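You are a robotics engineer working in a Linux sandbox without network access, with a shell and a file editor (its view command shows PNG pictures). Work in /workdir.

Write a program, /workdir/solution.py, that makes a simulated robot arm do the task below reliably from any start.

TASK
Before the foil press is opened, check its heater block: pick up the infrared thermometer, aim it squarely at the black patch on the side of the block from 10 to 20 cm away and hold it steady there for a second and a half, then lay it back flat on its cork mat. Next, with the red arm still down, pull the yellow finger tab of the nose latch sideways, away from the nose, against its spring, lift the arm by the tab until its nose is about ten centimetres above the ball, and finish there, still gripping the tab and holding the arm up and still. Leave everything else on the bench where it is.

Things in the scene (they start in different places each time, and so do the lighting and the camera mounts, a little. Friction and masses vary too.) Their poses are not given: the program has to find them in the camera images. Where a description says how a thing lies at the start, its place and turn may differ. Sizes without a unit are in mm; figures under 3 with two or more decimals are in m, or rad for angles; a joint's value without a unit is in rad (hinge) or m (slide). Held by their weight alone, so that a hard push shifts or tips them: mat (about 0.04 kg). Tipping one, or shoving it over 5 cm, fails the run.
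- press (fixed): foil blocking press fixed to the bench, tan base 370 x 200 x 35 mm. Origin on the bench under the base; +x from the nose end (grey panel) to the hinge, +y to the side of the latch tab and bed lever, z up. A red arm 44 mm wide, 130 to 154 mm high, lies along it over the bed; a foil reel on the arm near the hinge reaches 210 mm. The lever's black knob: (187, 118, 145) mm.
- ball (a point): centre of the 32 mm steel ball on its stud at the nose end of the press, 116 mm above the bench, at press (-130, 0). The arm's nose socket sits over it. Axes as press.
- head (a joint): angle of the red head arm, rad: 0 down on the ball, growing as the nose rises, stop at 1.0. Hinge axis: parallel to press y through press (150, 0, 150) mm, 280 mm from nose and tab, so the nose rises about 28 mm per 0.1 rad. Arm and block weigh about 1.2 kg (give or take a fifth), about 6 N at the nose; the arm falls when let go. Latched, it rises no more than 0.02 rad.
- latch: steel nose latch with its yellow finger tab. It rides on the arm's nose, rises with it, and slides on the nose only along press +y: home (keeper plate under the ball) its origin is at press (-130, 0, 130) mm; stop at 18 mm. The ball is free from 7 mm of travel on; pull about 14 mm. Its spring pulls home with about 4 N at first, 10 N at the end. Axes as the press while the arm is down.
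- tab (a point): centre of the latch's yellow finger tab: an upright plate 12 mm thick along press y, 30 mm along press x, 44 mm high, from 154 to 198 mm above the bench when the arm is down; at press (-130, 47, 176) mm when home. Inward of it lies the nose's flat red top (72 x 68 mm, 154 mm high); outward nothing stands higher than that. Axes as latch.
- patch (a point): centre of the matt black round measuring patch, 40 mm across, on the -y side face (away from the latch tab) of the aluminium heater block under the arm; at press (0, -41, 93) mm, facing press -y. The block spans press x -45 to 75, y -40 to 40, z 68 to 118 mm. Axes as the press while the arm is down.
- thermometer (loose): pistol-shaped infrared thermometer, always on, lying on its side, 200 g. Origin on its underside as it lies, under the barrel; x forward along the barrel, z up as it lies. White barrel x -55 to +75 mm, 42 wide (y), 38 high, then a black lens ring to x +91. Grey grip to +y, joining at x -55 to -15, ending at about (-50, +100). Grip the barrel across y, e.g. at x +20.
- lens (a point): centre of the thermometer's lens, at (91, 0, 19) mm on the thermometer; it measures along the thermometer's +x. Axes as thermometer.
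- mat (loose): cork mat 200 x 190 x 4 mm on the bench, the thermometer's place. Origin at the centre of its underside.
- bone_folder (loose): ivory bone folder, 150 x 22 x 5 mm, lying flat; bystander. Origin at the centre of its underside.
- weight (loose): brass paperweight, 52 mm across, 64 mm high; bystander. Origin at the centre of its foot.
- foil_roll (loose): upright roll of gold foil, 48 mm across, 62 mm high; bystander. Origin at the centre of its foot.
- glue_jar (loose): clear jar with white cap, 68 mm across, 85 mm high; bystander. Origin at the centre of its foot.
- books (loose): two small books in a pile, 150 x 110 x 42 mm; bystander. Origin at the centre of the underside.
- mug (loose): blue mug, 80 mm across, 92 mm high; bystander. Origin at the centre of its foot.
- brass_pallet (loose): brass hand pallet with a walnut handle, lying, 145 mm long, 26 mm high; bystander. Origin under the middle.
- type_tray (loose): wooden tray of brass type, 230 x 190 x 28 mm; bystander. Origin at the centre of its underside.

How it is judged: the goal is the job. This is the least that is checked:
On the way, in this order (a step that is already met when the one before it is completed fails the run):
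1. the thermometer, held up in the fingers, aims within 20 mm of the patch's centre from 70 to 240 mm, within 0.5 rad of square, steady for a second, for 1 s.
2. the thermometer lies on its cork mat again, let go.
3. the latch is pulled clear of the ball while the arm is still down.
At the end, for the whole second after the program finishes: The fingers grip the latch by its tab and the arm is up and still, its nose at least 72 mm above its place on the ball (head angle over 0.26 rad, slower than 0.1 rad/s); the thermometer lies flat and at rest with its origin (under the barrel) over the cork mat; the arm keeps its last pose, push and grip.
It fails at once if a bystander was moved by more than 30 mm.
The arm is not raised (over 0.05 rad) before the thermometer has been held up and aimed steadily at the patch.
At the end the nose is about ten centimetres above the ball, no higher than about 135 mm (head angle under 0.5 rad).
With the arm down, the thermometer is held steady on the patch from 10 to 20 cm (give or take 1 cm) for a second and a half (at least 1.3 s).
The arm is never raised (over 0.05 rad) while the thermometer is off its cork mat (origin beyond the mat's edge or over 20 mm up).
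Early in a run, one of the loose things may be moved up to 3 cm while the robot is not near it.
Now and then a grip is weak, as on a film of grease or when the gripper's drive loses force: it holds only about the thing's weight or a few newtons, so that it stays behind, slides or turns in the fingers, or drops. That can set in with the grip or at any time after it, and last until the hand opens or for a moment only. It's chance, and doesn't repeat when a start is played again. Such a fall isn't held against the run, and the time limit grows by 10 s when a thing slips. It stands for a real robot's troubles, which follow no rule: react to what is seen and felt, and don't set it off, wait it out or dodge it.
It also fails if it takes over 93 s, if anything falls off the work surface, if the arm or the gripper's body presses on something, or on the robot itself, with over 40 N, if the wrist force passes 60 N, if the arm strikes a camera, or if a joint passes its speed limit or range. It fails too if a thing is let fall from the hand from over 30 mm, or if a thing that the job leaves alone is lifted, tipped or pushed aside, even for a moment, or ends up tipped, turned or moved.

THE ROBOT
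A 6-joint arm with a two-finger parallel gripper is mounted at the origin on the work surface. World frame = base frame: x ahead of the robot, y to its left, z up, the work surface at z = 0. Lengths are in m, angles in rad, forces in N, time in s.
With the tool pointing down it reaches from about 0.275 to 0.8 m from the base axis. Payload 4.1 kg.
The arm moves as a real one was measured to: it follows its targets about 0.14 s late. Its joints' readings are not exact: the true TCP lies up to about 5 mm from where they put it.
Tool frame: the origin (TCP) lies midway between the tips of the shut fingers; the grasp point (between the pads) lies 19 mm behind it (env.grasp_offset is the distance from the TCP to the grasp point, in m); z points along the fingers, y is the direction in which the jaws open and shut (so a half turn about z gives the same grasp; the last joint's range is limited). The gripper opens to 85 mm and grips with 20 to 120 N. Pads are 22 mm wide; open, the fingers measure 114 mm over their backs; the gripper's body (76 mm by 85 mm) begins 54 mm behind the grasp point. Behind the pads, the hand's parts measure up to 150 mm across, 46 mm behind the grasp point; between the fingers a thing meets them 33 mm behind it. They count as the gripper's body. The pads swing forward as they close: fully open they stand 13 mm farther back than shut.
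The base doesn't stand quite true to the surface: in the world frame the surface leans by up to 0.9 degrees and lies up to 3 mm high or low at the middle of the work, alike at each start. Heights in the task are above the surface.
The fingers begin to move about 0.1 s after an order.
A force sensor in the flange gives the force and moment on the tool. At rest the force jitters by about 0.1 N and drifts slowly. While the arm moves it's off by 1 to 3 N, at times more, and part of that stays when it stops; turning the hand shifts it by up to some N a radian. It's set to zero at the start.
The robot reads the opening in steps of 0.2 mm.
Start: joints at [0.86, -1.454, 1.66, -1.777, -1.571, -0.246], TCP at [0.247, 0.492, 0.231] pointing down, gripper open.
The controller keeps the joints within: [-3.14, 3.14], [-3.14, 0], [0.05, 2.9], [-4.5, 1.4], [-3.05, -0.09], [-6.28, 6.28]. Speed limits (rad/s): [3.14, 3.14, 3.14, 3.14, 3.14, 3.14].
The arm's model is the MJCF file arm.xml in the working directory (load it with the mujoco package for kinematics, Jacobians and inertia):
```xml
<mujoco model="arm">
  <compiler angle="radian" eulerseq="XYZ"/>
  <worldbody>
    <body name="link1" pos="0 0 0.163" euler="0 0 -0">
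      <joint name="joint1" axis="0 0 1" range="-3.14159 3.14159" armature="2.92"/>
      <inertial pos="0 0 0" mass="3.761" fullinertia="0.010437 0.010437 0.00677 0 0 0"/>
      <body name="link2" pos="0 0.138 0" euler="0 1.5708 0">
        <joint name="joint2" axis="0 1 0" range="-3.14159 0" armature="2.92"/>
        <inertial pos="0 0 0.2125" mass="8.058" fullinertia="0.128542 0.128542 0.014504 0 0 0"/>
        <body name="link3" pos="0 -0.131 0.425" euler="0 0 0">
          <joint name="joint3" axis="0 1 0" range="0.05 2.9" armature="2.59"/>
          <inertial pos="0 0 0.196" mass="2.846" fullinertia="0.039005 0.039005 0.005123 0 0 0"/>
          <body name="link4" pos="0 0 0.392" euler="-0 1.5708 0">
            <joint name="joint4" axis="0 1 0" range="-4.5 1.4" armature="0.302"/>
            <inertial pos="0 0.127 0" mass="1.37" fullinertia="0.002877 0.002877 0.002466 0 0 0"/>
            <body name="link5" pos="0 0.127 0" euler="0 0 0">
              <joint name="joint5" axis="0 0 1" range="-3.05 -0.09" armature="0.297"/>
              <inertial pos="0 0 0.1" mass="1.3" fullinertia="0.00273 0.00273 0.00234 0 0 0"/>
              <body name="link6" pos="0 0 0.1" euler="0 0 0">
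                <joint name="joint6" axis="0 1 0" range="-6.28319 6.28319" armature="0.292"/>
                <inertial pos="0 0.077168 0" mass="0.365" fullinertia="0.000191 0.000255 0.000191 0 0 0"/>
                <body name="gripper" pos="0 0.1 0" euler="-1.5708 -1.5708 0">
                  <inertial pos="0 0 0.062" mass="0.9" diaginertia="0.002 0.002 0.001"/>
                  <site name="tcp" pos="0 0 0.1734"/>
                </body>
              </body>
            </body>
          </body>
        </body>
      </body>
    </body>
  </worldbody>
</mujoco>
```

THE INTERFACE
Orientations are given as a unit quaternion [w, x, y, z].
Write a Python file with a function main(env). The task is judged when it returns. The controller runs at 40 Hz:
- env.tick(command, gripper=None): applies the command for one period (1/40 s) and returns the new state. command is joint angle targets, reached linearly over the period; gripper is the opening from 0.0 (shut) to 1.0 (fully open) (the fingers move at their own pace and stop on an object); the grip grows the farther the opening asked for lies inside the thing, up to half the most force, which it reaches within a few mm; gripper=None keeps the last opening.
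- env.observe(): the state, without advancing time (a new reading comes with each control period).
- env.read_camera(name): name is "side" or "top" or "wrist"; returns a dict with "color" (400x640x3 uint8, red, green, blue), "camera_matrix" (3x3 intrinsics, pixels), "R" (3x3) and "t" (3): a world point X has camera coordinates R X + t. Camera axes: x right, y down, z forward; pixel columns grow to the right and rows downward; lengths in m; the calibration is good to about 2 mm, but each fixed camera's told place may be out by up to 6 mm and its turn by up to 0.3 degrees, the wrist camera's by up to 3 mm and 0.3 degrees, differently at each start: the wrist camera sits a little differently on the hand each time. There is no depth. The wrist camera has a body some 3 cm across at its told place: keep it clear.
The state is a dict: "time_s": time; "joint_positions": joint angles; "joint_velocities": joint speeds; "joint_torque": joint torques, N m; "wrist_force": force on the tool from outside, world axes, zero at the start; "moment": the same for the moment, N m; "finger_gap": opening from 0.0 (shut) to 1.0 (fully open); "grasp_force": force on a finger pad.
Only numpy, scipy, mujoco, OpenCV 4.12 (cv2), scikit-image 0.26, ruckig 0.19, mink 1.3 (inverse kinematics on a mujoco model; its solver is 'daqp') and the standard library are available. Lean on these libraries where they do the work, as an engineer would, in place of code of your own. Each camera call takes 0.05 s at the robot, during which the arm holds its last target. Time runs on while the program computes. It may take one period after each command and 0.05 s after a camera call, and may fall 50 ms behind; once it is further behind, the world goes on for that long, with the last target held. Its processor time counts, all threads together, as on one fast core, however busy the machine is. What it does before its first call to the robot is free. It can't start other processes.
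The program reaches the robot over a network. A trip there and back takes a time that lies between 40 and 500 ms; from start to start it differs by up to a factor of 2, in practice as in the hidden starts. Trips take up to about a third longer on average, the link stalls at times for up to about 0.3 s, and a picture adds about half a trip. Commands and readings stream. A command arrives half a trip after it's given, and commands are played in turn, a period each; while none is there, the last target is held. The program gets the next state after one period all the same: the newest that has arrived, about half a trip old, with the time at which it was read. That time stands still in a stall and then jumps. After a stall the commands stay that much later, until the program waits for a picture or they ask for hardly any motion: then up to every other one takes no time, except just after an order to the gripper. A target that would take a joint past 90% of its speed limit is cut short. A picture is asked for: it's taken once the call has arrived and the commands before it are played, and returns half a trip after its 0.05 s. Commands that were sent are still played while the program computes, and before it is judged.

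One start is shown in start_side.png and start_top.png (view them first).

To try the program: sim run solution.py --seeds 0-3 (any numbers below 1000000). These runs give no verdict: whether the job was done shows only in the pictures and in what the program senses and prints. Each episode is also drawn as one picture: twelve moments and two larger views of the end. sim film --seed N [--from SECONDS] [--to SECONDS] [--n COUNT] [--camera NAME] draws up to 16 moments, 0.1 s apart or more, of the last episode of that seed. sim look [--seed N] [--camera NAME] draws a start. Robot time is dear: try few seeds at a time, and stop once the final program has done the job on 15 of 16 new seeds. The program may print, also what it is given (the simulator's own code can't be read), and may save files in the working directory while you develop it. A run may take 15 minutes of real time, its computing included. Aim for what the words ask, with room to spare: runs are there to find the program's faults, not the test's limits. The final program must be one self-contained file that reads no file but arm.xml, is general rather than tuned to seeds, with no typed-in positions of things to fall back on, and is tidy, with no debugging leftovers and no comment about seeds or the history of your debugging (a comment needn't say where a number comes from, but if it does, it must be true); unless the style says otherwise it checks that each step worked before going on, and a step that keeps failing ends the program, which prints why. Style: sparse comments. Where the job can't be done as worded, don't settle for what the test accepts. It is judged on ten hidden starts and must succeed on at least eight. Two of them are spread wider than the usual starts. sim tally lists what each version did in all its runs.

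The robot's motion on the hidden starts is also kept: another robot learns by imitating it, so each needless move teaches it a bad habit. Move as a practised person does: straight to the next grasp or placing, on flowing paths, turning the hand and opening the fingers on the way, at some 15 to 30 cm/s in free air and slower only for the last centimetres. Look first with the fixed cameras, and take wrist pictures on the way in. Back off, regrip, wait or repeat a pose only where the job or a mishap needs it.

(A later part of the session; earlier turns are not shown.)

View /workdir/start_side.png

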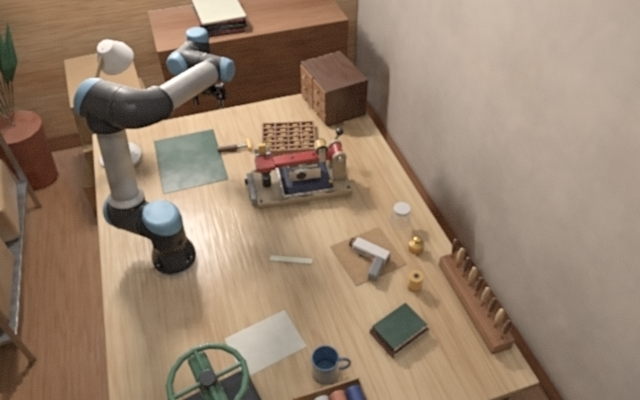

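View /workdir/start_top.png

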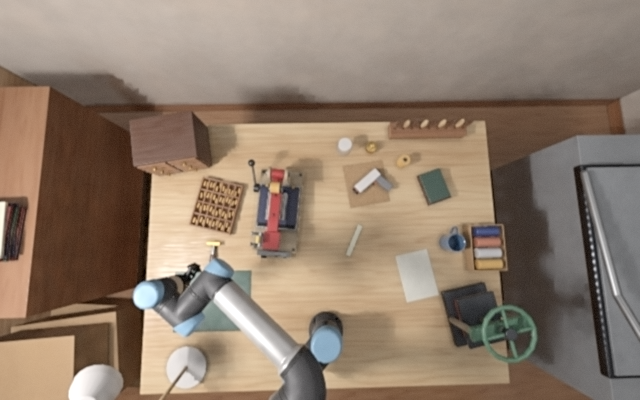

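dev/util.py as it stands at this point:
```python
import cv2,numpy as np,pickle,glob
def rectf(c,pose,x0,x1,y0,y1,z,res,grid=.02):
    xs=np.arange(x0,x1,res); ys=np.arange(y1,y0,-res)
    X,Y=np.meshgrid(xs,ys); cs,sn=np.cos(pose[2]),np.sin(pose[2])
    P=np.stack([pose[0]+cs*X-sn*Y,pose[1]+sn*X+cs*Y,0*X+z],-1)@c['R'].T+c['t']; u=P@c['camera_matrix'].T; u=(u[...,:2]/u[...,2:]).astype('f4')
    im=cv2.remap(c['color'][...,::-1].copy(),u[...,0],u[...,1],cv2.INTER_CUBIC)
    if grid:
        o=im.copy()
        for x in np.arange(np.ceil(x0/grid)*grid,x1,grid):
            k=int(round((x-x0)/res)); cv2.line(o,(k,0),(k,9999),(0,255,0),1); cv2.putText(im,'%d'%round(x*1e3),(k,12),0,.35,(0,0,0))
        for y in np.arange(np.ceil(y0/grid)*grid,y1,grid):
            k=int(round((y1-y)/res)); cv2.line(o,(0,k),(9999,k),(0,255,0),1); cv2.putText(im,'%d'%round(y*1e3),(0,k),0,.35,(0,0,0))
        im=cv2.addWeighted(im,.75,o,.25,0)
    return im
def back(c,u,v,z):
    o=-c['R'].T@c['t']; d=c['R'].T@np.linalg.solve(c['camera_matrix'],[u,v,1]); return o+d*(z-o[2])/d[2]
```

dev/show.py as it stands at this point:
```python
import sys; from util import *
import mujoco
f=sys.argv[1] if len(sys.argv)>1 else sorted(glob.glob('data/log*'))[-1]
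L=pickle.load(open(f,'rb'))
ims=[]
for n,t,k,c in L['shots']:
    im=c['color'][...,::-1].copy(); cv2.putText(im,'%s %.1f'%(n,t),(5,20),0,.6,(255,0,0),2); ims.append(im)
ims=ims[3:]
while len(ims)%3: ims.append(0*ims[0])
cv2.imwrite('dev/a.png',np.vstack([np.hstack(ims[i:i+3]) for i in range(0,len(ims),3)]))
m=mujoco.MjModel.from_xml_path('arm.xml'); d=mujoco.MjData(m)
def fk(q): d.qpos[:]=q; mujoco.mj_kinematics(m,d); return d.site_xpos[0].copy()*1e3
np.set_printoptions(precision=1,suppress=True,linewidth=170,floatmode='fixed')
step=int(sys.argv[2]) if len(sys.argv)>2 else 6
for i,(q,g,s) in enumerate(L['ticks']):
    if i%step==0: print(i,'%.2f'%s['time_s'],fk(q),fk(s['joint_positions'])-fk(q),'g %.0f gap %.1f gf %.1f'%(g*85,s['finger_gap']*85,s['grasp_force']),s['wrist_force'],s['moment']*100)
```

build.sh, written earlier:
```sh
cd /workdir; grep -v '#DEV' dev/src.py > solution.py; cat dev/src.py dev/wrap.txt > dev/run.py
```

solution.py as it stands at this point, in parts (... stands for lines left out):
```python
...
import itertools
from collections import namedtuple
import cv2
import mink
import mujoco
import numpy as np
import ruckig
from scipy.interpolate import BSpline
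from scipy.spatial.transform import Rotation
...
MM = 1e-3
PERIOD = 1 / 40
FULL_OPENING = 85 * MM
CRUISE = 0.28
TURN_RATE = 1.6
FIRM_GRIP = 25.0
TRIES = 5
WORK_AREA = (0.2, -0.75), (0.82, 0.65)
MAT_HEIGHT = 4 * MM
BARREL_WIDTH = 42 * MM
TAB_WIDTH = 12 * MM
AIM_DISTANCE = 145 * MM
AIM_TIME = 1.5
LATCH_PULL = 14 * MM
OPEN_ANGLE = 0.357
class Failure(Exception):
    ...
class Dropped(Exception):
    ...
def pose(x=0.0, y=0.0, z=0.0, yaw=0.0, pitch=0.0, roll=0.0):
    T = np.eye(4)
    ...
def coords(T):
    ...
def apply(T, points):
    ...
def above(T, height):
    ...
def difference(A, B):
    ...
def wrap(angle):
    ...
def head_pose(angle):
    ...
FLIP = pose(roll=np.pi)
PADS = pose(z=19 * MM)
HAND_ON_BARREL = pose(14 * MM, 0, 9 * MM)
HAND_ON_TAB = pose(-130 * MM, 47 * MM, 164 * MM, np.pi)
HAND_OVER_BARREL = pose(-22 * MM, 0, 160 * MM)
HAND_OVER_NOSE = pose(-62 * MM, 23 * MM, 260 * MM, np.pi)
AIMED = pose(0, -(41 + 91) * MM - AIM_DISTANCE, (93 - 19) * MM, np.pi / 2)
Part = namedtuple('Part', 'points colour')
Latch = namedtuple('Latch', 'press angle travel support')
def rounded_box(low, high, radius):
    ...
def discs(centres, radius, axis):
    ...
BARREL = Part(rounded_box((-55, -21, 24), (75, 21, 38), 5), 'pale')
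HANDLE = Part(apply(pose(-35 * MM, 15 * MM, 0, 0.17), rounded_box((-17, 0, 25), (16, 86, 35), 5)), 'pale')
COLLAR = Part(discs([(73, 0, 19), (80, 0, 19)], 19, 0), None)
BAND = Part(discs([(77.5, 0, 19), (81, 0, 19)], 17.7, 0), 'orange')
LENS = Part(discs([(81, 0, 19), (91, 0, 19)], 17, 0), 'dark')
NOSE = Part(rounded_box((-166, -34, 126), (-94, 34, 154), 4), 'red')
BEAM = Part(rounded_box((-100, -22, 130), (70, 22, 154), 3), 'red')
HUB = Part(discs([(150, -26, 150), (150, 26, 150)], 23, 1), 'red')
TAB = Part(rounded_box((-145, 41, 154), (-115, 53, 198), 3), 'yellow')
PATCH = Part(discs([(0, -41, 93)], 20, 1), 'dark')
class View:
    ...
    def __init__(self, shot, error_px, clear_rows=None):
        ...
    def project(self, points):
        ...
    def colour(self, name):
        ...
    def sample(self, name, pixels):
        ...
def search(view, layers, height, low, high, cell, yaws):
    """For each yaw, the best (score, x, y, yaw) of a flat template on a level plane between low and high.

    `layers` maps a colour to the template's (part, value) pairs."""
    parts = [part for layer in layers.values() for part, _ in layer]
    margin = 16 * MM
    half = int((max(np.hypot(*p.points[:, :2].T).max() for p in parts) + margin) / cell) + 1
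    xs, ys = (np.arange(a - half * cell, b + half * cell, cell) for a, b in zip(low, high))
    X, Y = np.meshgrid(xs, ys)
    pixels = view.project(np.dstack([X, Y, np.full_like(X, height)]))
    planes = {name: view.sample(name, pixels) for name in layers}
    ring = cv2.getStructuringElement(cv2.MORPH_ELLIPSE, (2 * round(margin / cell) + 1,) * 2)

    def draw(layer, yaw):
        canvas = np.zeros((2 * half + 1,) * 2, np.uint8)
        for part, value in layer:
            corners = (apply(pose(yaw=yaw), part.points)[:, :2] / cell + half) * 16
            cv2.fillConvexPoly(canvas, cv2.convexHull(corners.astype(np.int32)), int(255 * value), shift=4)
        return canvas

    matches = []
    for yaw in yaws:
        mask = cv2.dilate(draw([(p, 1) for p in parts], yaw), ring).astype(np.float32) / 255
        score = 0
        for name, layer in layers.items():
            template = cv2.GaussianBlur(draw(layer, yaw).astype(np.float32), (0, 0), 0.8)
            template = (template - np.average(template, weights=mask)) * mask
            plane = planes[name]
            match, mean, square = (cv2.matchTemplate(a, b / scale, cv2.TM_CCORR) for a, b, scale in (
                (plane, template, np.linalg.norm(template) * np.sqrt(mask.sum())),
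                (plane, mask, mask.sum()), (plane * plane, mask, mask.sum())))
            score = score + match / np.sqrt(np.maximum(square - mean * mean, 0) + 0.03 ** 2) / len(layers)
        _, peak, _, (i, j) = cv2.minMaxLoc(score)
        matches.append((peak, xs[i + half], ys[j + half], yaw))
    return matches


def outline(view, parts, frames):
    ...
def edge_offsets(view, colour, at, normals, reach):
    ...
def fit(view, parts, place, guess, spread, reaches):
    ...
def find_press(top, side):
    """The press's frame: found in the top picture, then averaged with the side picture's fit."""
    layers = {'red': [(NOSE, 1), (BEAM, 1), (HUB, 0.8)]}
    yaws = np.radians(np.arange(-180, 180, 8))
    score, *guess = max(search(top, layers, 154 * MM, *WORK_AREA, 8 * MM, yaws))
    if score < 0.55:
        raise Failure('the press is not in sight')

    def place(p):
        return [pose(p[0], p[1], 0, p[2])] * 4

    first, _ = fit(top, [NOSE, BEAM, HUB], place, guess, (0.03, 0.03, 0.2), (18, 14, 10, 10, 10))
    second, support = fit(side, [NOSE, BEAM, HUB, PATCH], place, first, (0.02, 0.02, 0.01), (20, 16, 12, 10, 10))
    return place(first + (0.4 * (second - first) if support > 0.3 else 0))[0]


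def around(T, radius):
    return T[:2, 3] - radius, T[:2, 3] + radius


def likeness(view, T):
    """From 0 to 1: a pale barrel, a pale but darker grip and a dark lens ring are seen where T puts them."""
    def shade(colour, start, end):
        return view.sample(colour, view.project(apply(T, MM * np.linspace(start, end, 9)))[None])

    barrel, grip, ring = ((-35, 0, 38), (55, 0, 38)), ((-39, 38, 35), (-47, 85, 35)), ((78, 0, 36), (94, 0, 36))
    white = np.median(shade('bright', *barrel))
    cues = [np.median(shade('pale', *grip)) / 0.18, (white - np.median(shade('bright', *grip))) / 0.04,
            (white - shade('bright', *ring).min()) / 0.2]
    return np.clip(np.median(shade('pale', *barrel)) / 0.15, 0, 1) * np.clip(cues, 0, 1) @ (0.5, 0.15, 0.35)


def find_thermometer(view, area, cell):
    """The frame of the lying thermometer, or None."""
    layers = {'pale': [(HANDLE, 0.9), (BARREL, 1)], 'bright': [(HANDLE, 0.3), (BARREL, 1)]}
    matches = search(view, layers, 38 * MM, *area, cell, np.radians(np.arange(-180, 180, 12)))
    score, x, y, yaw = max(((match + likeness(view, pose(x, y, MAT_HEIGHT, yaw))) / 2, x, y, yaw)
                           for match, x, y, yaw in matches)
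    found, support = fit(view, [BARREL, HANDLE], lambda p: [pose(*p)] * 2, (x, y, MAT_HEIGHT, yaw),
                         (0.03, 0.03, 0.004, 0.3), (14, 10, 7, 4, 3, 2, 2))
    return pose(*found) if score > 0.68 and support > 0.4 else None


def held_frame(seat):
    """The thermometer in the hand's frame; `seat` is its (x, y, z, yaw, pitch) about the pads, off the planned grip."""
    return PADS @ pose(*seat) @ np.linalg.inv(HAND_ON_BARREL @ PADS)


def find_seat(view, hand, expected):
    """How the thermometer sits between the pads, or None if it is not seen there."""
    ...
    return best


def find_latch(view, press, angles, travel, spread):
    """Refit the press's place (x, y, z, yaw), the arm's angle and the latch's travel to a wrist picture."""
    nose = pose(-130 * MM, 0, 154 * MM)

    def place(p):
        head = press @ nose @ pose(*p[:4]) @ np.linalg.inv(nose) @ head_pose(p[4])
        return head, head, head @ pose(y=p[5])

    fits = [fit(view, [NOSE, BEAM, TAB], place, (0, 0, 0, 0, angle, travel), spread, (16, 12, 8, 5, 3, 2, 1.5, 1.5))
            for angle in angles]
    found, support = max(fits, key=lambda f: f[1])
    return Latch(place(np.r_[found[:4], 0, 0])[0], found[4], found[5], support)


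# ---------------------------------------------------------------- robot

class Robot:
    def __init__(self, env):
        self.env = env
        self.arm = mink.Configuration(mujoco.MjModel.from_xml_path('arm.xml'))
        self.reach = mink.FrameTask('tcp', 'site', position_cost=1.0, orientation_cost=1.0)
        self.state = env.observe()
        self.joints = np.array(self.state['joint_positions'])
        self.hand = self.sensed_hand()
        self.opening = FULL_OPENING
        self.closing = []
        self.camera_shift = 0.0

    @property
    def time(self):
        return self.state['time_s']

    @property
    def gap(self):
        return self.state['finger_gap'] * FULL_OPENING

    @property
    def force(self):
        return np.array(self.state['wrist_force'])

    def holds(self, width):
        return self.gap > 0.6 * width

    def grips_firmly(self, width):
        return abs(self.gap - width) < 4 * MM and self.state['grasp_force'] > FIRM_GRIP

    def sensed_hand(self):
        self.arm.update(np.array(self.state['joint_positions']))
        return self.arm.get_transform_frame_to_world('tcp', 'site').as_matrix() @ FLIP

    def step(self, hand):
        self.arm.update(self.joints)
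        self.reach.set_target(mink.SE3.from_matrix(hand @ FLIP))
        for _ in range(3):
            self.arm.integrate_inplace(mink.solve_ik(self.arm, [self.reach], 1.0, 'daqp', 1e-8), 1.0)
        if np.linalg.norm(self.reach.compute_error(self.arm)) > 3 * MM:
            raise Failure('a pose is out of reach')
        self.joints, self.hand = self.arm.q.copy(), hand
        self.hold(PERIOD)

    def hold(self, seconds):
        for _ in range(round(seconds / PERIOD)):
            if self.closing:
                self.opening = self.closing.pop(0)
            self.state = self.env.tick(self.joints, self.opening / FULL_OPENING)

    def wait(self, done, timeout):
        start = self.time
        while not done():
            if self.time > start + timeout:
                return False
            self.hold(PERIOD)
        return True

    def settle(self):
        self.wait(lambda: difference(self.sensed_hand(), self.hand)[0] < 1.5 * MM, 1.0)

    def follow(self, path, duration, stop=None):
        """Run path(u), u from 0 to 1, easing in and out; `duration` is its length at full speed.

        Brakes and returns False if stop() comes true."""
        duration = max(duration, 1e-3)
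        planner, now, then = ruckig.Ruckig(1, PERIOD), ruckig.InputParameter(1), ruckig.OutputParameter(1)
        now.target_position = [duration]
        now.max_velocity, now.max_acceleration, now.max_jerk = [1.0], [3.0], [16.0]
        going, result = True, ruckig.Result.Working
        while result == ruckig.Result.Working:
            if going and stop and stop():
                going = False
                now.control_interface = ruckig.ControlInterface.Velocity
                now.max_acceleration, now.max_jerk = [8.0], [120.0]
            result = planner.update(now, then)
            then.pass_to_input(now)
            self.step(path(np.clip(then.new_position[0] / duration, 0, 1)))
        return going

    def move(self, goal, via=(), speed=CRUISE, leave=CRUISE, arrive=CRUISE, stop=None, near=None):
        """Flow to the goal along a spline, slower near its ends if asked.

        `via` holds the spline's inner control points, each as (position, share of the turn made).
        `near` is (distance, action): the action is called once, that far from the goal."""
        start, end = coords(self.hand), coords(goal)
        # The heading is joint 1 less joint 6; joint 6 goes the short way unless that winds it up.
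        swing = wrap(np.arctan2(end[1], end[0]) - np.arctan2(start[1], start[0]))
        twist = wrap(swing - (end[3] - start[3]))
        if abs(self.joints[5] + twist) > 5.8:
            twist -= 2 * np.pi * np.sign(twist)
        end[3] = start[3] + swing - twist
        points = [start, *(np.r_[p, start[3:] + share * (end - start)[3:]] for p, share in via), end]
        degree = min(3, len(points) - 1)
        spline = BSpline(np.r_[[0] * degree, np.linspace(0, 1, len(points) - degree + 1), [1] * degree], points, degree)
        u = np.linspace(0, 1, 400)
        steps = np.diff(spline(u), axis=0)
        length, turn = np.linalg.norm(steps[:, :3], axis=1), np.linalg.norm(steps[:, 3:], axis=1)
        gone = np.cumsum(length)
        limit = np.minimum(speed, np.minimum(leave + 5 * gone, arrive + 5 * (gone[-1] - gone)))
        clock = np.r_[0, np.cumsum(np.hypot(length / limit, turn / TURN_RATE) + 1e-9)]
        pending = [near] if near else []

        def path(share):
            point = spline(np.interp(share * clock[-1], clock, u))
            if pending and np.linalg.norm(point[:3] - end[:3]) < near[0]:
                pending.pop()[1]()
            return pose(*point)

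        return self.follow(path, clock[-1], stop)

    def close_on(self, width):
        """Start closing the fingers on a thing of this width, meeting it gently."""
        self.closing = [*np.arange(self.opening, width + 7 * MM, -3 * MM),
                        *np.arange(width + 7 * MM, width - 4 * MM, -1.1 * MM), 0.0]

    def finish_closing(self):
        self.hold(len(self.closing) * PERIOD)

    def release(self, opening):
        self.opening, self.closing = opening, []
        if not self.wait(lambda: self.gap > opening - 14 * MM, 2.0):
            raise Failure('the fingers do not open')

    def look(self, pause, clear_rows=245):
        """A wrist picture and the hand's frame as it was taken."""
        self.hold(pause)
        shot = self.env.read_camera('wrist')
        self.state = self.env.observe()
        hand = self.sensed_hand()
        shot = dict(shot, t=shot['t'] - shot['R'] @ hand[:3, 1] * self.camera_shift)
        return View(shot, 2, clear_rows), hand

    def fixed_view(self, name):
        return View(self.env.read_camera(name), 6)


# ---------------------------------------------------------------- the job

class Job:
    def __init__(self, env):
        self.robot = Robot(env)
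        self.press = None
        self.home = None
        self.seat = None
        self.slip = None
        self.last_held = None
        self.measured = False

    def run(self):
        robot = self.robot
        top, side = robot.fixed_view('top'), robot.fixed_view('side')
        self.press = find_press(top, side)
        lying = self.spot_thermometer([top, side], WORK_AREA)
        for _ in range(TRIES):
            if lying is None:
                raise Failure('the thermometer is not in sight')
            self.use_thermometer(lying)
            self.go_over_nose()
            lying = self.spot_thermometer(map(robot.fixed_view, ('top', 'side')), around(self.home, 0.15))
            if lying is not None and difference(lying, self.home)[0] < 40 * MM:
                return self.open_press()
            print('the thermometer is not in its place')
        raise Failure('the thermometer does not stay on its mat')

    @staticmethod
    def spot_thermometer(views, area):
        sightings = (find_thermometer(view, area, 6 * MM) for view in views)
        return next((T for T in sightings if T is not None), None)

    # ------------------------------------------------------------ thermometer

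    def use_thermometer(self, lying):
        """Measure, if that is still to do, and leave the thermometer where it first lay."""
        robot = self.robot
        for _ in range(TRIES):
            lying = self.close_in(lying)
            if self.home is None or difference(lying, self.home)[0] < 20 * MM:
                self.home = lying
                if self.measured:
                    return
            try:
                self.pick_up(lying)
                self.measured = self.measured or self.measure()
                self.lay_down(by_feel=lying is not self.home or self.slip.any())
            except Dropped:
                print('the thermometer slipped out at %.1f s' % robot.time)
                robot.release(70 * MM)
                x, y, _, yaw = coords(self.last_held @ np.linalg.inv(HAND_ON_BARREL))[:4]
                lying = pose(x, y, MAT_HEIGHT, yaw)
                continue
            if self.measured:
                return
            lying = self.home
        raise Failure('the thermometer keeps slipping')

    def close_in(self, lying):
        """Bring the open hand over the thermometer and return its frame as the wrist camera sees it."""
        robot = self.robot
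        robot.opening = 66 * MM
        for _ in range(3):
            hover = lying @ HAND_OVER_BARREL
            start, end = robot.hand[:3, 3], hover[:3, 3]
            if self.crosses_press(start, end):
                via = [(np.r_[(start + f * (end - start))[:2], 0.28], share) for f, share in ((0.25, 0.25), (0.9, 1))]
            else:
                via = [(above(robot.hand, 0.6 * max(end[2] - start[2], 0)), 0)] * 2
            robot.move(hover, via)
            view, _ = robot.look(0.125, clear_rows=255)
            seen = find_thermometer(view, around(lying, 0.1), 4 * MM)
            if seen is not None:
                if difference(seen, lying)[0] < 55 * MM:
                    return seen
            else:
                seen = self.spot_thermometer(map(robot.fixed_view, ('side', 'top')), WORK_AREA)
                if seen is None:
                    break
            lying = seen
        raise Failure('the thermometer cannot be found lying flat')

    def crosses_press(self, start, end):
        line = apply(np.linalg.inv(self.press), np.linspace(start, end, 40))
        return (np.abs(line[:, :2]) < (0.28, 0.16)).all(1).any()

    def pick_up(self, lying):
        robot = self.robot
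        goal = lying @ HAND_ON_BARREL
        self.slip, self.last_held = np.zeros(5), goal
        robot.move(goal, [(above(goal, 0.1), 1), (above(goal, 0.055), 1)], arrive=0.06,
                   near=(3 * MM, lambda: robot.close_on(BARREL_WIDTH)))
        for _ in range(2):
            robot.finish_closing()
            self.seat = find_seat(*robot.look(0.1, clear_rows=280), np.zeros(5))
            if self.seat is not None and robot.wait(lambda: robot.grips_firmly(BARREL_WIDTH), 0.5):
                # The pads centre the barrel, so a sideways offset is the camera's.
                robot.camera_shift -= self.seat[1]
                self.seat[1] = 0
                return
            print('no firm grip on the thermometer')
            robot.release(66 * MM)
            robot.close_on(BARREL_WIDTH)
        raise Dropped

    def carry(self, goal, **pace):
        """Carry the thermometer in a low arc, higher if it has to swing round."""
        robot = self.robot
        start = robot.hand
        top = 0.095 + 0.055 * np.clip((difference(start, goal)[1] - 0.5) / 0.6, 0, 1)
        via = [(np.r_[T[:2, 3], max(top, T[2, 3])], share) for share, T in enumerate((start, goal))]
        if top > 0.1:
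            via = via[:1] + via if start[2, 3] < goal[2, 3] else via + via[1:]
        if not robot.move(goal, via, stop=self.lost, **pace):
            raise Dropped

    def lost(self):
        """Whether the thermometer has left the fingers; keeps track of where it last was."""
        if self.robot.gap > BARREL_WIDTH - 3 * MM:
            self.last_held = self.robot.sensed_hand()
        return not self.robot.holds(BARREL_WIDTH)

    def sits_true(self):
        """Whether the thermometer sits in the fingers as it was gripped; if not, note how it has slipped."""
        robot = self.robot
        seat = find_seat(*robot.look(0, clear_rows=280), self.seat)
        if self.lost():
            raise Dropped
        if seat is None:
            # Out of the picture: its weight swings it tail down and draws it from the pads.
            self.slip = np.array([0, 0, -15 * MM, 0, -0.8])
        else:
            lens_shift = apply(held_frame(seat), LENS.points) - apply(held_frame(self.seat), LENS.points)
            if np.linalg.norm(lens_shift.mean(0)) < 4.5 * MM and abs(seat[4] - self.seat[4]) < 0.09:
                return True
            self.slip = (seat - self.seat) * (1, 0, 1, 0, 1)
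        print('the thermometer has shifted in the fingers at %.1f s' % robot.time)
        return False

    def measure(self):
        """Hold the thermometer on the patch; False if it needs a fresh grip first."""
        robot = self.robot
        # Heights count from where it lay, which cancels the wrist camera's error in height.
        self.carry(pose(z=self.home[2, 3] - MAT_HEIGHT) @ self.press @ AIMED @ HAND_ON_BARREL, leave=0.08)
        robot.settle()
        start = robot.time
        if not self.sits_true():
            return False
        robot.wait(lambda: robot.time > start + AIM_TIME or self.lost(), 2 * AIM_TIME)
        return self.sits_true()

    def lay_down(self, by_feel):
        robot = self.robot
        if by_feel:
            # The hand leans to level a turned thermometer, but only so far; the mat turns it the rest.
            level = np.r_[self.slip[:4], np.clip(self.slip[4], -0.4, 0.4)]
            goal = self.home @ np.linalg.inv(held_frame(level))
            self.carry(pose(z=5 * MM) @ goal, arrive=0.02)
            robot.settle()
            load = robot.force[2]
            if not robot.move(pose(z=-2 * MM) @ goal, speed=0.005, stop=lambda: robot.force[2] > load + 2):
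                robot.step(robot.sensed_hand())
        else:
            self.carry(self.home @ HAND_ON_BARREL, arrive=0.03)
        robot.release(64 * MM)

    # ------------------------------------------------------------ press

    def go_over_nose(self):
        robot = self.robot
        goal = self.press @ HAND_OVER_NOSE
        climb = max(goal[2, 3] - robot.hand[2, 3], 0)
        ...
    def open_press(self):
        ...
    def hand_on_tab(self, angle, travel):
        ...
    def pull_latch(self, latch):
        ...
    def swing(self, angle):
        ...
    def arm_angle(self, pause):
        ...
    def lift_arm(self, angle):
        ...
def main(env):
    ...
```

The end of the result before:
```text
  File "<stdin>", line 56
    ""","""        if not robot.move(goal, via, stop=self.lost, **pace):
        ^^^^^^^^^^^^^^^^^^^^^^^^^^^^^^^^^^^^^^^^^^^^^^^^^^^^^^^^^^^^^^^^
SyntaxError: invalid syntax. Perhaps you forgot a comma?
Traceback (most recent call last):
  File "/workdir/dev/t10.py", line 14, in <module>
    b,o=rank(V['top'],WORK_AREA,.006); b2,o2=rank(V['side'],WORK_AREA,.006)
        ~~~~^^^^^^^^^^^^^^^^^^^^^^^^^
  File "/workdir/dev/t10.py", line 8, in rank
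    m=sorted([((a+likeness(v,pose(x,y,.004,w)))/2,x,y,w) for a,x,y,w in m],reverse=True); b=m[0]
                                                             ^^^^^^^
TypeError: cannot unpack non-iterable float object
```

```bash
cd /workdir; cat > dev/ed.py <<'E'
s=open('/workdir/dev/src.py').read()
def rep(a,b):
    global s
    assert s.count(a)>=1,a
    s=s.replace(a,b)
def between(a,b,new):
    global s
    i=s.index(a); j=s.index(b,i); s=s[:i]+new+s[j:]
def save(): open('/workdir/dev/src.py','w').write(s)
E
PYTHONPATH=dev python - <<'E'
from ed import *
rep("Best (score, x, y, yaw) of a flat template on a level plane, its origin between low and high.","For each yaw, the best (score, x, y, yaw) of a flat template on a level plane between low and high.")
rep("    best = (-1.0, 0.0, 0.0, 0.0)\n","    matches = []\n")
rep("        best = max(best, (peak, xs[i + half], ys[j + half], yaw))\n    return best","        matches.append((peak, xs[i + half], ys[j + half], yaw))\n    return matches")
rep("search(top, layers, 154 * MM, *WORK_AREA, 8 * MM, yaws)","max(search(top, layers, 154 * MM, *WORK_AREA, 8 * MM, yaws))")
between("def find_thermometer(","def held_frame(",'''def likeness(view, T):
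    """From 0 to 1: a pale barrel, a pale but darker grip and a dark lens ring are seen where T puts them."""
    def shade(colour, start, end):
        return view.sample(colour, view.project(apply(T, MM * np.linspace(start, end, 9)))[None])

    barrel, grip, ring = ((-35, 0, 38), (55, 0, 38)), ((-39, 38, 35), (-47, 85, 35)), ((78, 0, 36), (94, 0, 36))
    white = np.median(shade('bright', *barrel))
    cues = [np.median(shade('pale', *grip)) / 0.18, (white - np.median(shade('bright', *grip))) / 0.04,
            (white - shade('bright', *ring).min()) / 0.2]
    return np.clip(np.median(shade('pale', *barrel)) / 0.15, 0, 1) * np.clip(cues, 0, 1) @ (0.5, 0.15, 0.35)


def find_thermometer(view, area, cell):
    """The frame of the lying thermometer, or None."""
    layers = {'pale': [(HANDLE, 0.9), (BARREL, 1)], 'bright': [(HANDLE, 0.3), (BARREL, 1)]}
    matches = search(view, layers, 38 * MM, *area, cell, np.radians(np.arange(-180, 180, 12)))
    score, x, y, yaw = max(((match + likeness(view, pose(x, y, MAT_HEIGHT, yaw))) / 2, x, y, yaw)
                           for match, x, y, yaw in matches)
    found, support = fit(view, [BARREL, HANDLE], lambda p: [pose(*p)] * 2, (x, y, MAT_HEIGHT, yaw),
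                         (0.03, 0.03, 0.004, 0.3), (14, 10, 7, 4, 3, 2, 2))
    print('thermo', found, round(score, 2), round(support, 2)) #DEV
    return pose(*found) if score > 0.68 and support > 0.4 else None


''')
rep("""                distance, angle = difference(seen, lying)
                if distance < 50 * MM and angle < 0.8:
""","""                if difference(seen, lying)[0] < 55 * MM:
""")
rep("""            if self.home is None:
                self.home = lying
            if self.measured and difference(lying, self.home)[0] < 25 * MM:
                return
""","""            if self.home is None or difference(lying, self.home)[0] < 20 * MM:
                self.home = lying
                if self.measured:
                    return
""")
rep("coords(robot.hand @ np.linalg.inv(HAND_ON_BARREL))[:4]","coords(self.last_held @ np.linalg.inv(HAND_ON_BARREL))[:4]")
rep("        self.measured = False\n","        self.last_held = None\n        self.measured = False\n")
rep("        self.slip = np.zeros(5)\n        robot.move(goal","        self.slip, self.last_held = np.zeros(5), goal\n        robot.move(goal")
rep("""        if not robot.move(goal, via, stop=lambda: not robot.holds(BARREL_WIDTH), **pace):
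            raise Dropped
""",'''        if not robot.move(goal, via, stop=self.lost, **pace):
            raise Dropped

    def lost(self):
        """Whether the thermometer has left the fingers; keeps track of where it last was."""
        if self.robot.gap > BARREL_WIDTH - 3 * MM:
            self.last_held = self.robot.sensed_hand()
        return not self.robot.holds(BARREL_WIDTH)
''')
rep("        if not robot.holds(BARREL_WIDTH):\n            raise Dropped\n        if seat","        if self.lost():\n            raise Dropped\n        if seat")
rep("start + AIM_TIME or not robot.holds(BARREL_WIDTH)","start + AIM_TIME or self.lost()")
rep("""            self.carry(pose(z=6 * MM) @ goal, arrive=0.02)
            robot.settle()
            load = robot.force[2]
            robot.move(pose(z=-4 * MM) @ goal, speed=0.007, stop=lambda: robot.force[2] > load + 2.5)
""","""            self.carry(pose(z=5 * MM) @ goal, arrive=0.02)
            robot.settle()
            load = robot.force[2]
            if not robot.move(pose(z=-2 * MM) @ goal, speed=0.005, stop=lambda: robot.force[2] > load + 2):
                robot.step(robot.sensed_hand())
""")
save()
E
sh dev/build.sh; OMP_NUM_THREADS=1 python dev/t10.py
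```

```text
11 top [ 0.84  0.37 -0.37  1.26] 0.7 True side [ 0.79  0.39 -0.37  1.26] 0.6 True press [0.81 0.55 0.15 0.07] 0.74
32 top [ 0.92  0.49 -0.16 -1.47] 0.64 True side [ 0.87  0.48 -0.19 -1.47] 0.56 True press [ 0.82  0.54  0.19 -0.21] 0.73
33 top [ 0.93  0.52 -0.31  1.68] 0.63 True side [ 0.84  0.52 -0.31  1.47] 0.64 True press [ 0.84  0.57  0.25 -0.07] 0.77
52 top [ 0.92  0.54 -0.23  0.21] 0.67 True side [ 0.91  0.56 -0.28  0.21] 0.74 True press [ 0.85  0.46  0.29 -0.07] 0.75
91 top [ 0.9   0.4  -0.36  2.3 ] 0.63 True side [ 0.91  0.39 -0.34  2.09] 0.58 True press [ 0.8   0.51  0.27 -0.07] 0.76
96 top [ 0.92  0.43 -0.35  1.47] 0.63 True side [ 0.85  0.43 -0.38  1.26] 0.62 True press [ 0.79  0.54  0.3  -0.07] 0.71
111 top [ 0.9   0.58 -0.27  2.09] 0.66 True side [ 0.91  0.58 -0.29  2.09] 0.74 True press [ 0.83  0.54  0.02 -0.07] 0.74
114 top [ 0.91  0.46 -0.38 -0.21] 0.73 True side [ 0.85  0.46 -0.38 -0.21] 0.68 True press [ 0.84  0.54  0.2  -0.07] 0.77
[ 0.83  0.36 -0.5  -3.14  0.53  0.79  0.54  0.79  0.46  0.02 -0.35  0.67]
[ 0.94  0.66 -0.13  2.93  0.78  0.92  0.83  0.93  0.64  0.32  0.21  0.77]
wrist 0.87 0.60; wrist 0.88 0.65; wrist 0.83 0.59; wrist 0.89 0.56; wrist 0.84 0.67; wrist 0.88 0.62; wrist 0.87 0.62; wrist 0.87 0.58; wrist 0.88 0.61; wrist 0.81 0.53; wrist 0.89 0.58; wrist 0.88 0.68; wrist 0.89 0.69; wrist 0.82 0.63; wrist 0.88 0.65;
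```

```bash
cd /workdir; PYTHONPATH=dev python - <<'E'
from ed import *
between("    yaws = np.radians(np.arange(-180, 180, 8))\n","    def place(p):",'''    matches = search(top, layers, 154 * MM, *WORK_AREA, 8 * MM, np.radians(np.arange(-180, 180, 8)))

    def rating(match):
        # End for end, the arm is red next to the nose but hidden by the reel next to the hinge.
        score, x, y, yaw = match
        spots = apply(pose(x, y, 0, yaw), MM * np.array([[(-90, 0, 154), (100, 0, 205)]]))
        by_nose, by_hinge = top.sample('red', top.project(spots))[0]
        return score + 0.3 * (by_nose - by_hinge)

    score, *guess = max(matches, key=rating)
    if score < 0.55:
        raise Failure('the press is not in sight')

''')
rep("score > 0.68 and","score > 0.72 and")
save()
E
sh dev/build.sh
cat > dev/t11.py <<'E'
from util import *
import src
from src import *
import io,contextlib
d=pickle.load(open(sorted(glob.glob('data/cap*'))[0],'rb'))
class Env:
    def __init__(s): s.q=d['s']['joint_positions'].copy(); s.log=[]; s.t=0
    def observe(s): return dict(joint_positions=s.q,time_s=s.t,finger_gap=41/85,grasp_force=60,wrist_force=np.zeros(3))
    def tick(s,q,g): s.q=q.copy(); s.t+=.025; s.log.append(s.q); return s.observe()
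def blobs(v,mask,z,lo,hi):
    n,l,st,c=cv2.connectedComponentsWithStats(mask.astype('u1')); o=[]
    for i in range(1,n):
        p=back(d['top'],*c[i],z)
        if lo<st[i,4]<hi and .25<p[0]<.9 and -.72<p[1]<.1 and max(st[i,2:4])<1.45*min(st[i,2:4]) and st[i,4]>.5*st[i,2]*st[i,3]: o.append(p)
    return o
arm=mink.Configuration(mujoco.MjModel.from_xml_path('arm.xml'))
def fk(q): arm.update(q); return arm.get_transform_frame_to_world('tcp','site').as_matrix()@FLIP
g=lambda lo,hi,n=(7,3,2):np.stack(np.meshgrid(*[np.linspace(a,b,k) for a,b,k in zip(lo,hi,n)]),-1).reshape(-1,3)*MM
TH=np.vstack([g((-55,-21,0),(91,21,38),(10,3,2)),g((-68,21,3),(-25,100,35),(3,6,2))])
HAND=np.vstack([g((-11,-48,0),(11,48,30),(2,5,2)),g((-20,-70,62),(20,70,100),(3,7,2)),g((57,-30,128),(87,0,158),(2,2,2))])
PB=[((-195,-100,0),(185,100,60)),((-170,-42,0),(180,90,156)),((70,-30,0),(135,30,210)),((-145,41,0),(-115,53,198)),((60,95,0),(205,135,162))]
def dbox(P,b): return np.linalg.norm(np.maximum(np.maximum(np.array(b[0])*MM-P,P-np.array(b[1])*MM),0),axis=1).min()
res=[]
for s in range(120):
  with contextlib.redirect_stdout(io.StringIO()):
    v=View(dict(d['top'],color=cv2.imread(f'looks/top_{s}.png')[...,::-1]),6)
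    press=find_press(v,View(dict(d['side'],color=np.zeros((400,640,3),'u1')),6)); T=find_thermometer(v,WORK_AREA,.006); T[2,3]=.004
  r,gg,b=cv2.split(v.image)
  obs=[(p,.034,.085,'jar') for p in blobs(v,(v.colour('pale')>.2)&(b>120),.085,130,330)]+[(p,.045,.092,'mug') for p in blobs(v,cv2.morphologyEx(((b-r)>4).astype('u1'),cv2.MORPH_CLOSE,np.ones((5,5))),.06,150,700)]+[(p,.026,.064,'gold') for p in blobs(v,cv2.morphologyEx((b/(r+1)<.5).astype('u1'),cv2.MORPH_CLOSE,np.ones((3,3))),.04,40,220)]
  obs=[o for o in obs if np.linalg.norm((o[0]-T[:3,3])[:2])>.07]
  env=Env(); j=Job(env); R=j.robot; j.press=press; j.home=T; marks=[]
  src.find_thermometer=lambda *a:T; R.look=lambda *a,**k:(None,None); R.release=lambda o:None; R.fixed_view=lambda n:None
  j.close_in(T); goal=T@HAND_ON_BARREL; R.move(goal,[(above(goal,.1),1),(above(goal,.055),1)],arrive=.06); a=len(env.log)
  j.sits_true=lambda:True; j.measure(); j.lay_down(False); b_=len(env.log); j.go_over_nose(); c=len(env.log)
  goal=j.hand_on_tab(0,.014); R.move(goal,[(above(goal,.085),1),(above(goal,.05),1)]); j.swing(.357)
  Q=np.array(env.log); dp=dt=9; do={'jar':9,'mug':9,'gold':9}; ip=np.linalg.inv(press)
  for i in range(0,c,2):
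    h=fk(Q[i]); P=apply(h,HAND)
    dp=min(dp,min(dbox(apply(ip,P),b) for b in PB))
    if a<=i<b_:
        t=apply(h@np.linalg.inv(HAND_ON_BARREL),TH); dt=min(dt,min(dbox(apply(ip,t),b) for b in PB)); P=np.vstack([P,t])
    for p,rad,ht,nm in obs: do[nm]=min(do[nm],np.hypot(np.maximum(np.linalg.norm(P[:,:2]-p[:2],axis=1)-rad,0),np.maximum(P[:,2]-ht,0)).min())
  res.append([dp,dt,*do.values(),np.abs(np.diff(Q,axis=0)).max()*40,np.abs(Q[:,5]).max(),Q[:,2].max(),env.t,coords(press)[3]])
  if min(res[-1][:5])<.03: print(s,np.round(res[-1],3),coords(T).round(2))
res=np.array(res); np.set_printoptions(precision=3,suppress=True); print(res.min(0),res.max(0),(res[:,2:5]<9).sum(0),sep='\n')
E
OMP_NUM_THREADS=1 python dev/t11.py
```

```text
[ 0.052  0.056  0.134  0.055  0.063  0.732  2.537  1.818 13.5   -0.341]
[ 0.075  0.087  9.     9.     9.     1.667  4.674  2.334 20.05   0.151]
[ 3 97 34]
```

```bash
cd /workdir; python - <<'E'
s=open('dev/t11.py').read()
s=s.replace("obs=[(p,.034,.085,'jar') for p in blobs(v,(v.colour('pale')>.2)&(b>120),.085,130,330)]+","""k=np.zeros((29,29),'f4'); cv2.circle(k,(14,14),8,1,-1); mm=cv2.matchTemplate(b[110:200,270:440].copy(),k,cv2.TM_CCOEFF_NORMED); _,pk,_,(u,w)=cv2.minMaxLoc(mm)
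  obs=[(back(d['top'],u+284,w+124,.085),.034,.085,'jar')]*(pk>.7)+""").replace("<.5).astype('u1'),cv2.MORPH_CLOSE","<.53).astype('u1'),cv2.MORPH_CLOSE")
open('dev/t11.py','w').write(s)
E
OMP_NUM_THREADS=1 python dev/t11.py
mk(){ (cat dev/run.py dev/inj.txt; echo "PLAN=$2") > dev/$1.py; }
mk injA "[(1,45,49,41.95),(3,72,92,48)]"; sim run dev/injA.py --seeds 11
```

```text
75 [ 0.075  0.087  0.156  0.109  0.     1.128  4.674  2.072 20.05  -0.273] [ 0.49 -0.47  0.    2.46  0.    0.  ]
[ 0.052  0.056  0.042  0.055  0.     0.732  2.537  1.818 13.5   -0.341]
[ 0.075  0.087  9.     9.     9.     1.667  4.674  2.334 20.05   0.151]
[115  97  88]
seed 11: stopped at 12.17 s: the force at the wrist passed 60 N (12.17 s, 0.31 s of it while the program computed)
  peaks (forces smoothed over 0.04 s; joint_speed as a share of its limit): {'wrist_N': 62.4, 'joint_speed': 0.31}
  printed:
    press 0.8401748538017273 [0.543  0.1499 0.0149] [0.5523 0.1526 0.0145] 0.47019867549668876
    thermo [ 0.3772 -0.3701  0.004   1.2355] 0.83 0.89
    thermo [ 0.3855 -0.3743  0.0025  1.264 ] 0.81 0.85
    seat [ 0.0001 -0.0005  0.0017  0.0085  0.0493] 0.82 0 0
    seat [-0.0003  0.0005 -0.0014 -0.011  -0.0328] 0.73 0 0
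    seat [-0.0001  0.0003 -0.0013 -0.0116 -0.0305] 0.72 0 0
seed 11 drawn, picture: /workdir/pics/film_21_11.png
1 run
```

```bash
cd /workdir; PYTHONPATH=dev python - <<'E'
from ed import *
between("            lens_shift = ","            self.slip = (seat",'''            slip = (seat - self.seat) * (1, 0, 1, 0, 1)
            spot_shift = slip[2] - slip[4] * (77 * MM + AIM_DISTANCE)
            if np.linalg.norm(slip[:3]) < 4.5 * MM and abs(spot_shift) < 9 * MM:
                return True
''')
rep("            self.slip = (seat - self.seat) * (1, 0, 1, 0, 1)\n","            self.slip = slip\n")
between("    def lay_down(","    # ------------------------------------------------------------ press",'''    def lay_down(self):
        robot = self.robot
        # The hand leans to level a turned thermometer, but only so far; the mat turns it the rest.
        level = np.r_[self.slip[:4], np.clip(self.slip[4], -0.4, 0.4)]
        goal = self.home @ np.linalg.inv(held_frame(level))
        # In a light grip it gives way between the pads if it meets the mat early.
        self.carry(goal, arrive=0.03, near=(65 * MM, lambda: robot.grip_lightly(BARREL_WIDTH)))
        robot.release(64 * MM)

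''')
rep("self.lay_down(by_feel=lying is not self.home or self.slip.any())","self.lay_down()")
rep("    def release(self","""    def grip_lightly(self, width):
        self.opening = width - 0.35 * MM

    def release(self""")
save()
E
sh dev/build.sh
sed -i 's/j.lay_down(False)/j.slip=np.zeros(5); j.lay_down()/' dev/t11.py
(sed 's/goal = self.home @ np.linalg.inv(held_frame(level))/goal = pose(z=-0.007) @ self.home @ np.linalg.inv(held_frame(level))/; s/            self.go_over_nose()/            return/' dev/run.py) > dev/injC.py; sim run dev/injC.py --seeds 13; python dev/show.py $(ls data/log* | tail -1) 2 | tail -n 22
python -c "
import cv2; im=cv2.imread('looks/top_75.png'); cv2.imwrite('dev/b.png',cv2.resize(im[130:300,300:520],None,fx=4,fy=4,interpolation=2))"
```

View /workdir/dev/b.png

```text
seed 13: ran (15.66 s, 0.25 s of it while the program computed)
  peaks (forces smoothed over 0.04 s; joint_speed as a share of its limit): {'wrist_N': 24.51, 'joint_speed': 0.32}
  printed:
    press 0.857532262802124 [0.5777 0.2704 0.0457] [0.5719 0.274  0.0453] 0.6689655172413793
    thermo [ 0.4228 -0.4279  0.004   1.5322] 0.91 0.93
    thermo [ 0.4201 -0.4331  0.0045  1.5751] 0.88 0.94
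    seat [-0.0003 -0.0012  0.001   0.0006  0.0179] 0.91 0 0
    seat [-0.0003  0.      0.001  -0.0015  0.0068] 0.86 0 0
    seat [-0.0002 -0.0001  0.0009 -0.0017  0.0057] 0.86 0 0
    /workdir/data/log_1799222196688038028.pkl
seed 13 drawn, picture: /workdir/pics/film_22_13.png
1 run
450 13.07 [ 424.2 -408.6   29.1] [25.5 64.0 30.1] g 42 gap 41.0 gf 60.7 [ 0.9 -1.1 -0.2] [-1.5 -1.7  1.8]
452 13.12 [ 422.4 -413.0   24.0] [22.3 56.0 31.4] g 42 gap 41.0 gf 60.7 [ 1.0 -0.8 -0.7] [-1.7 -2.2  1.6]
454 13.18 [ 421.3 -415.9   19.4] [18.6 46.5 31.4] g 42 gap 41.7 gf 12.4 [ 0.5 -1.2 -1.4] [-3.7 -1.1  3.2]
456 13.20 [ 420.7 -417.5   15.6] [16.9 42.1 32.7] g 42 gap 41.7 gf 8.7 [ 0.1 -1.4 -0.7] [-8.8  0.0  1.2]
458 13.25 [ 420.3 -418.4   12.7] [12.8 31.9 30.3] g 42 gap 41.7 gf 8.2 [ 0.1 -1.5 -0.7] [-15.5   2.7   3.4]
460 13.32 [ 420.1 -418.8   10.4] [ 7.6 18.9 24.0] g 42 gap 41.7 gf 8.2 [-0.0 -1.8 -1.5] [-18.0   4.7   1.2]
462 13.38 [ 420.1 -419.0    8.9] [ 5.0 12.6 20.2] g 42 gap 41.7 gf 8.2 [ 0.0 -1.0 -1.1] [-16.6   3.8   3.0]
464 13.39 [ 420.0 -419.1    7.8] [ 4.3 10.9 19.5] g 42 gap 41.7 gf 8.2 [-0.1 -1.9 -1.8] [-15.5   3.7   2.2]
466 13.47 [ 420.0 -419.1    7.1] [ 1.8  4.9 12.6] g 42 gap 41.7 gf 8.2 [-0.2 -1.6 -2.1] [-10.7   2.0   1.4]
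468 13.51 [ 420.0 -419.1    6.8] [ 1.2  3.5 10.5] g 42 gap 41.7 gf 8.2 [ 0.1 -1.9 -1.8] [-8.9  0.5  2.0]
470 13.51 [ 420.0 -419.1    6.5] [ 1.2  3.5 10.7] g 42 gap 41.7 gf 8.2 [ 0.1 -1.9 -1.8] [-8.9  0.5  2.0]
472 13.51 [ 420.0 -419.1    6.5] [ 1.2  3.5 10.8] g 42 gap 41.7 gf 8.2 [ 0.1 -1.9 -1.8] [-8.9  0.5  2.0]
474 13.51 [ 420.0 -419.1    6.5] [ 1.2  3.5 10.8] g 42 gap 41.7 gf 8.2 [ 0.1 -1.9 -1.8] [-8.9  0.5  2.0]
476 13.72 [ 420.0 -419.1    6.5] [ 0.6 -0.4  3.3] g 64 gap 41.7 gf 12.6 [-0.9  5.1 22.7] [132.5  69.2  -8.0]
478 13.77 [ 420.0 -419.1    6.5] [ 0.6 -0.5  2.9] g 64 gap 41.7 gf 12.9 [-0.8  4.9 23.1] [134.4  73.4  -7.0]
480 13.80 [ 420.0 -419.1    6.5] [ 0.6 -0.6  2.7] g 64 gap 41.7 gf 13.0 [-1.3  5.0 23.4] [135.7  78.0  -7.5]
482 13.87 [ 420.0 -419.1    6.5] [ 0.6 -0.7  2.4] g 64 gap 41.7 gf 13.1 [-1.3  5.2 23.8] [136.5  84.7  -7.9]
484 13.93 [ 420.0 -419.1    6.5] [ 0.6 -0.8  2.2] g 64 gap 41.7 gf 13.3 [-2.0  4.6 24.1] [127.7  88.0  -8.2]
486 13.97 [ 420.0 -419.1    6.5] [ 0.6 -0.8  2.0] g 64 gap 41.7 gf 13.4 [-1.7  4.4 24.4] [121.7  88.0  -7.6]
488 14.01 [ 420.0 -419.1    6.5] [ 0.6 -0.9  1.9] g 64 gap 41.7 gf 13.4 [-2.0  4.3 24.3] [119.9  88.5  -8.0]
490 14.07 [ 420.0 -419.1    6.5] [ 0.3 -0.4  1.1] g 64 gap 46.5 gf 0.0 [ 0.3 -0.3  1.0] [-1.6  2.0  1.1]
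492 14.12 [ 420.0 -419.1    6.5] [ 0.1 -0.1  0.3] g 64 gap 53.6 gf 0.0 [ 0.6 -1.1  0.5] [-0.8  0.8  2.1]
```

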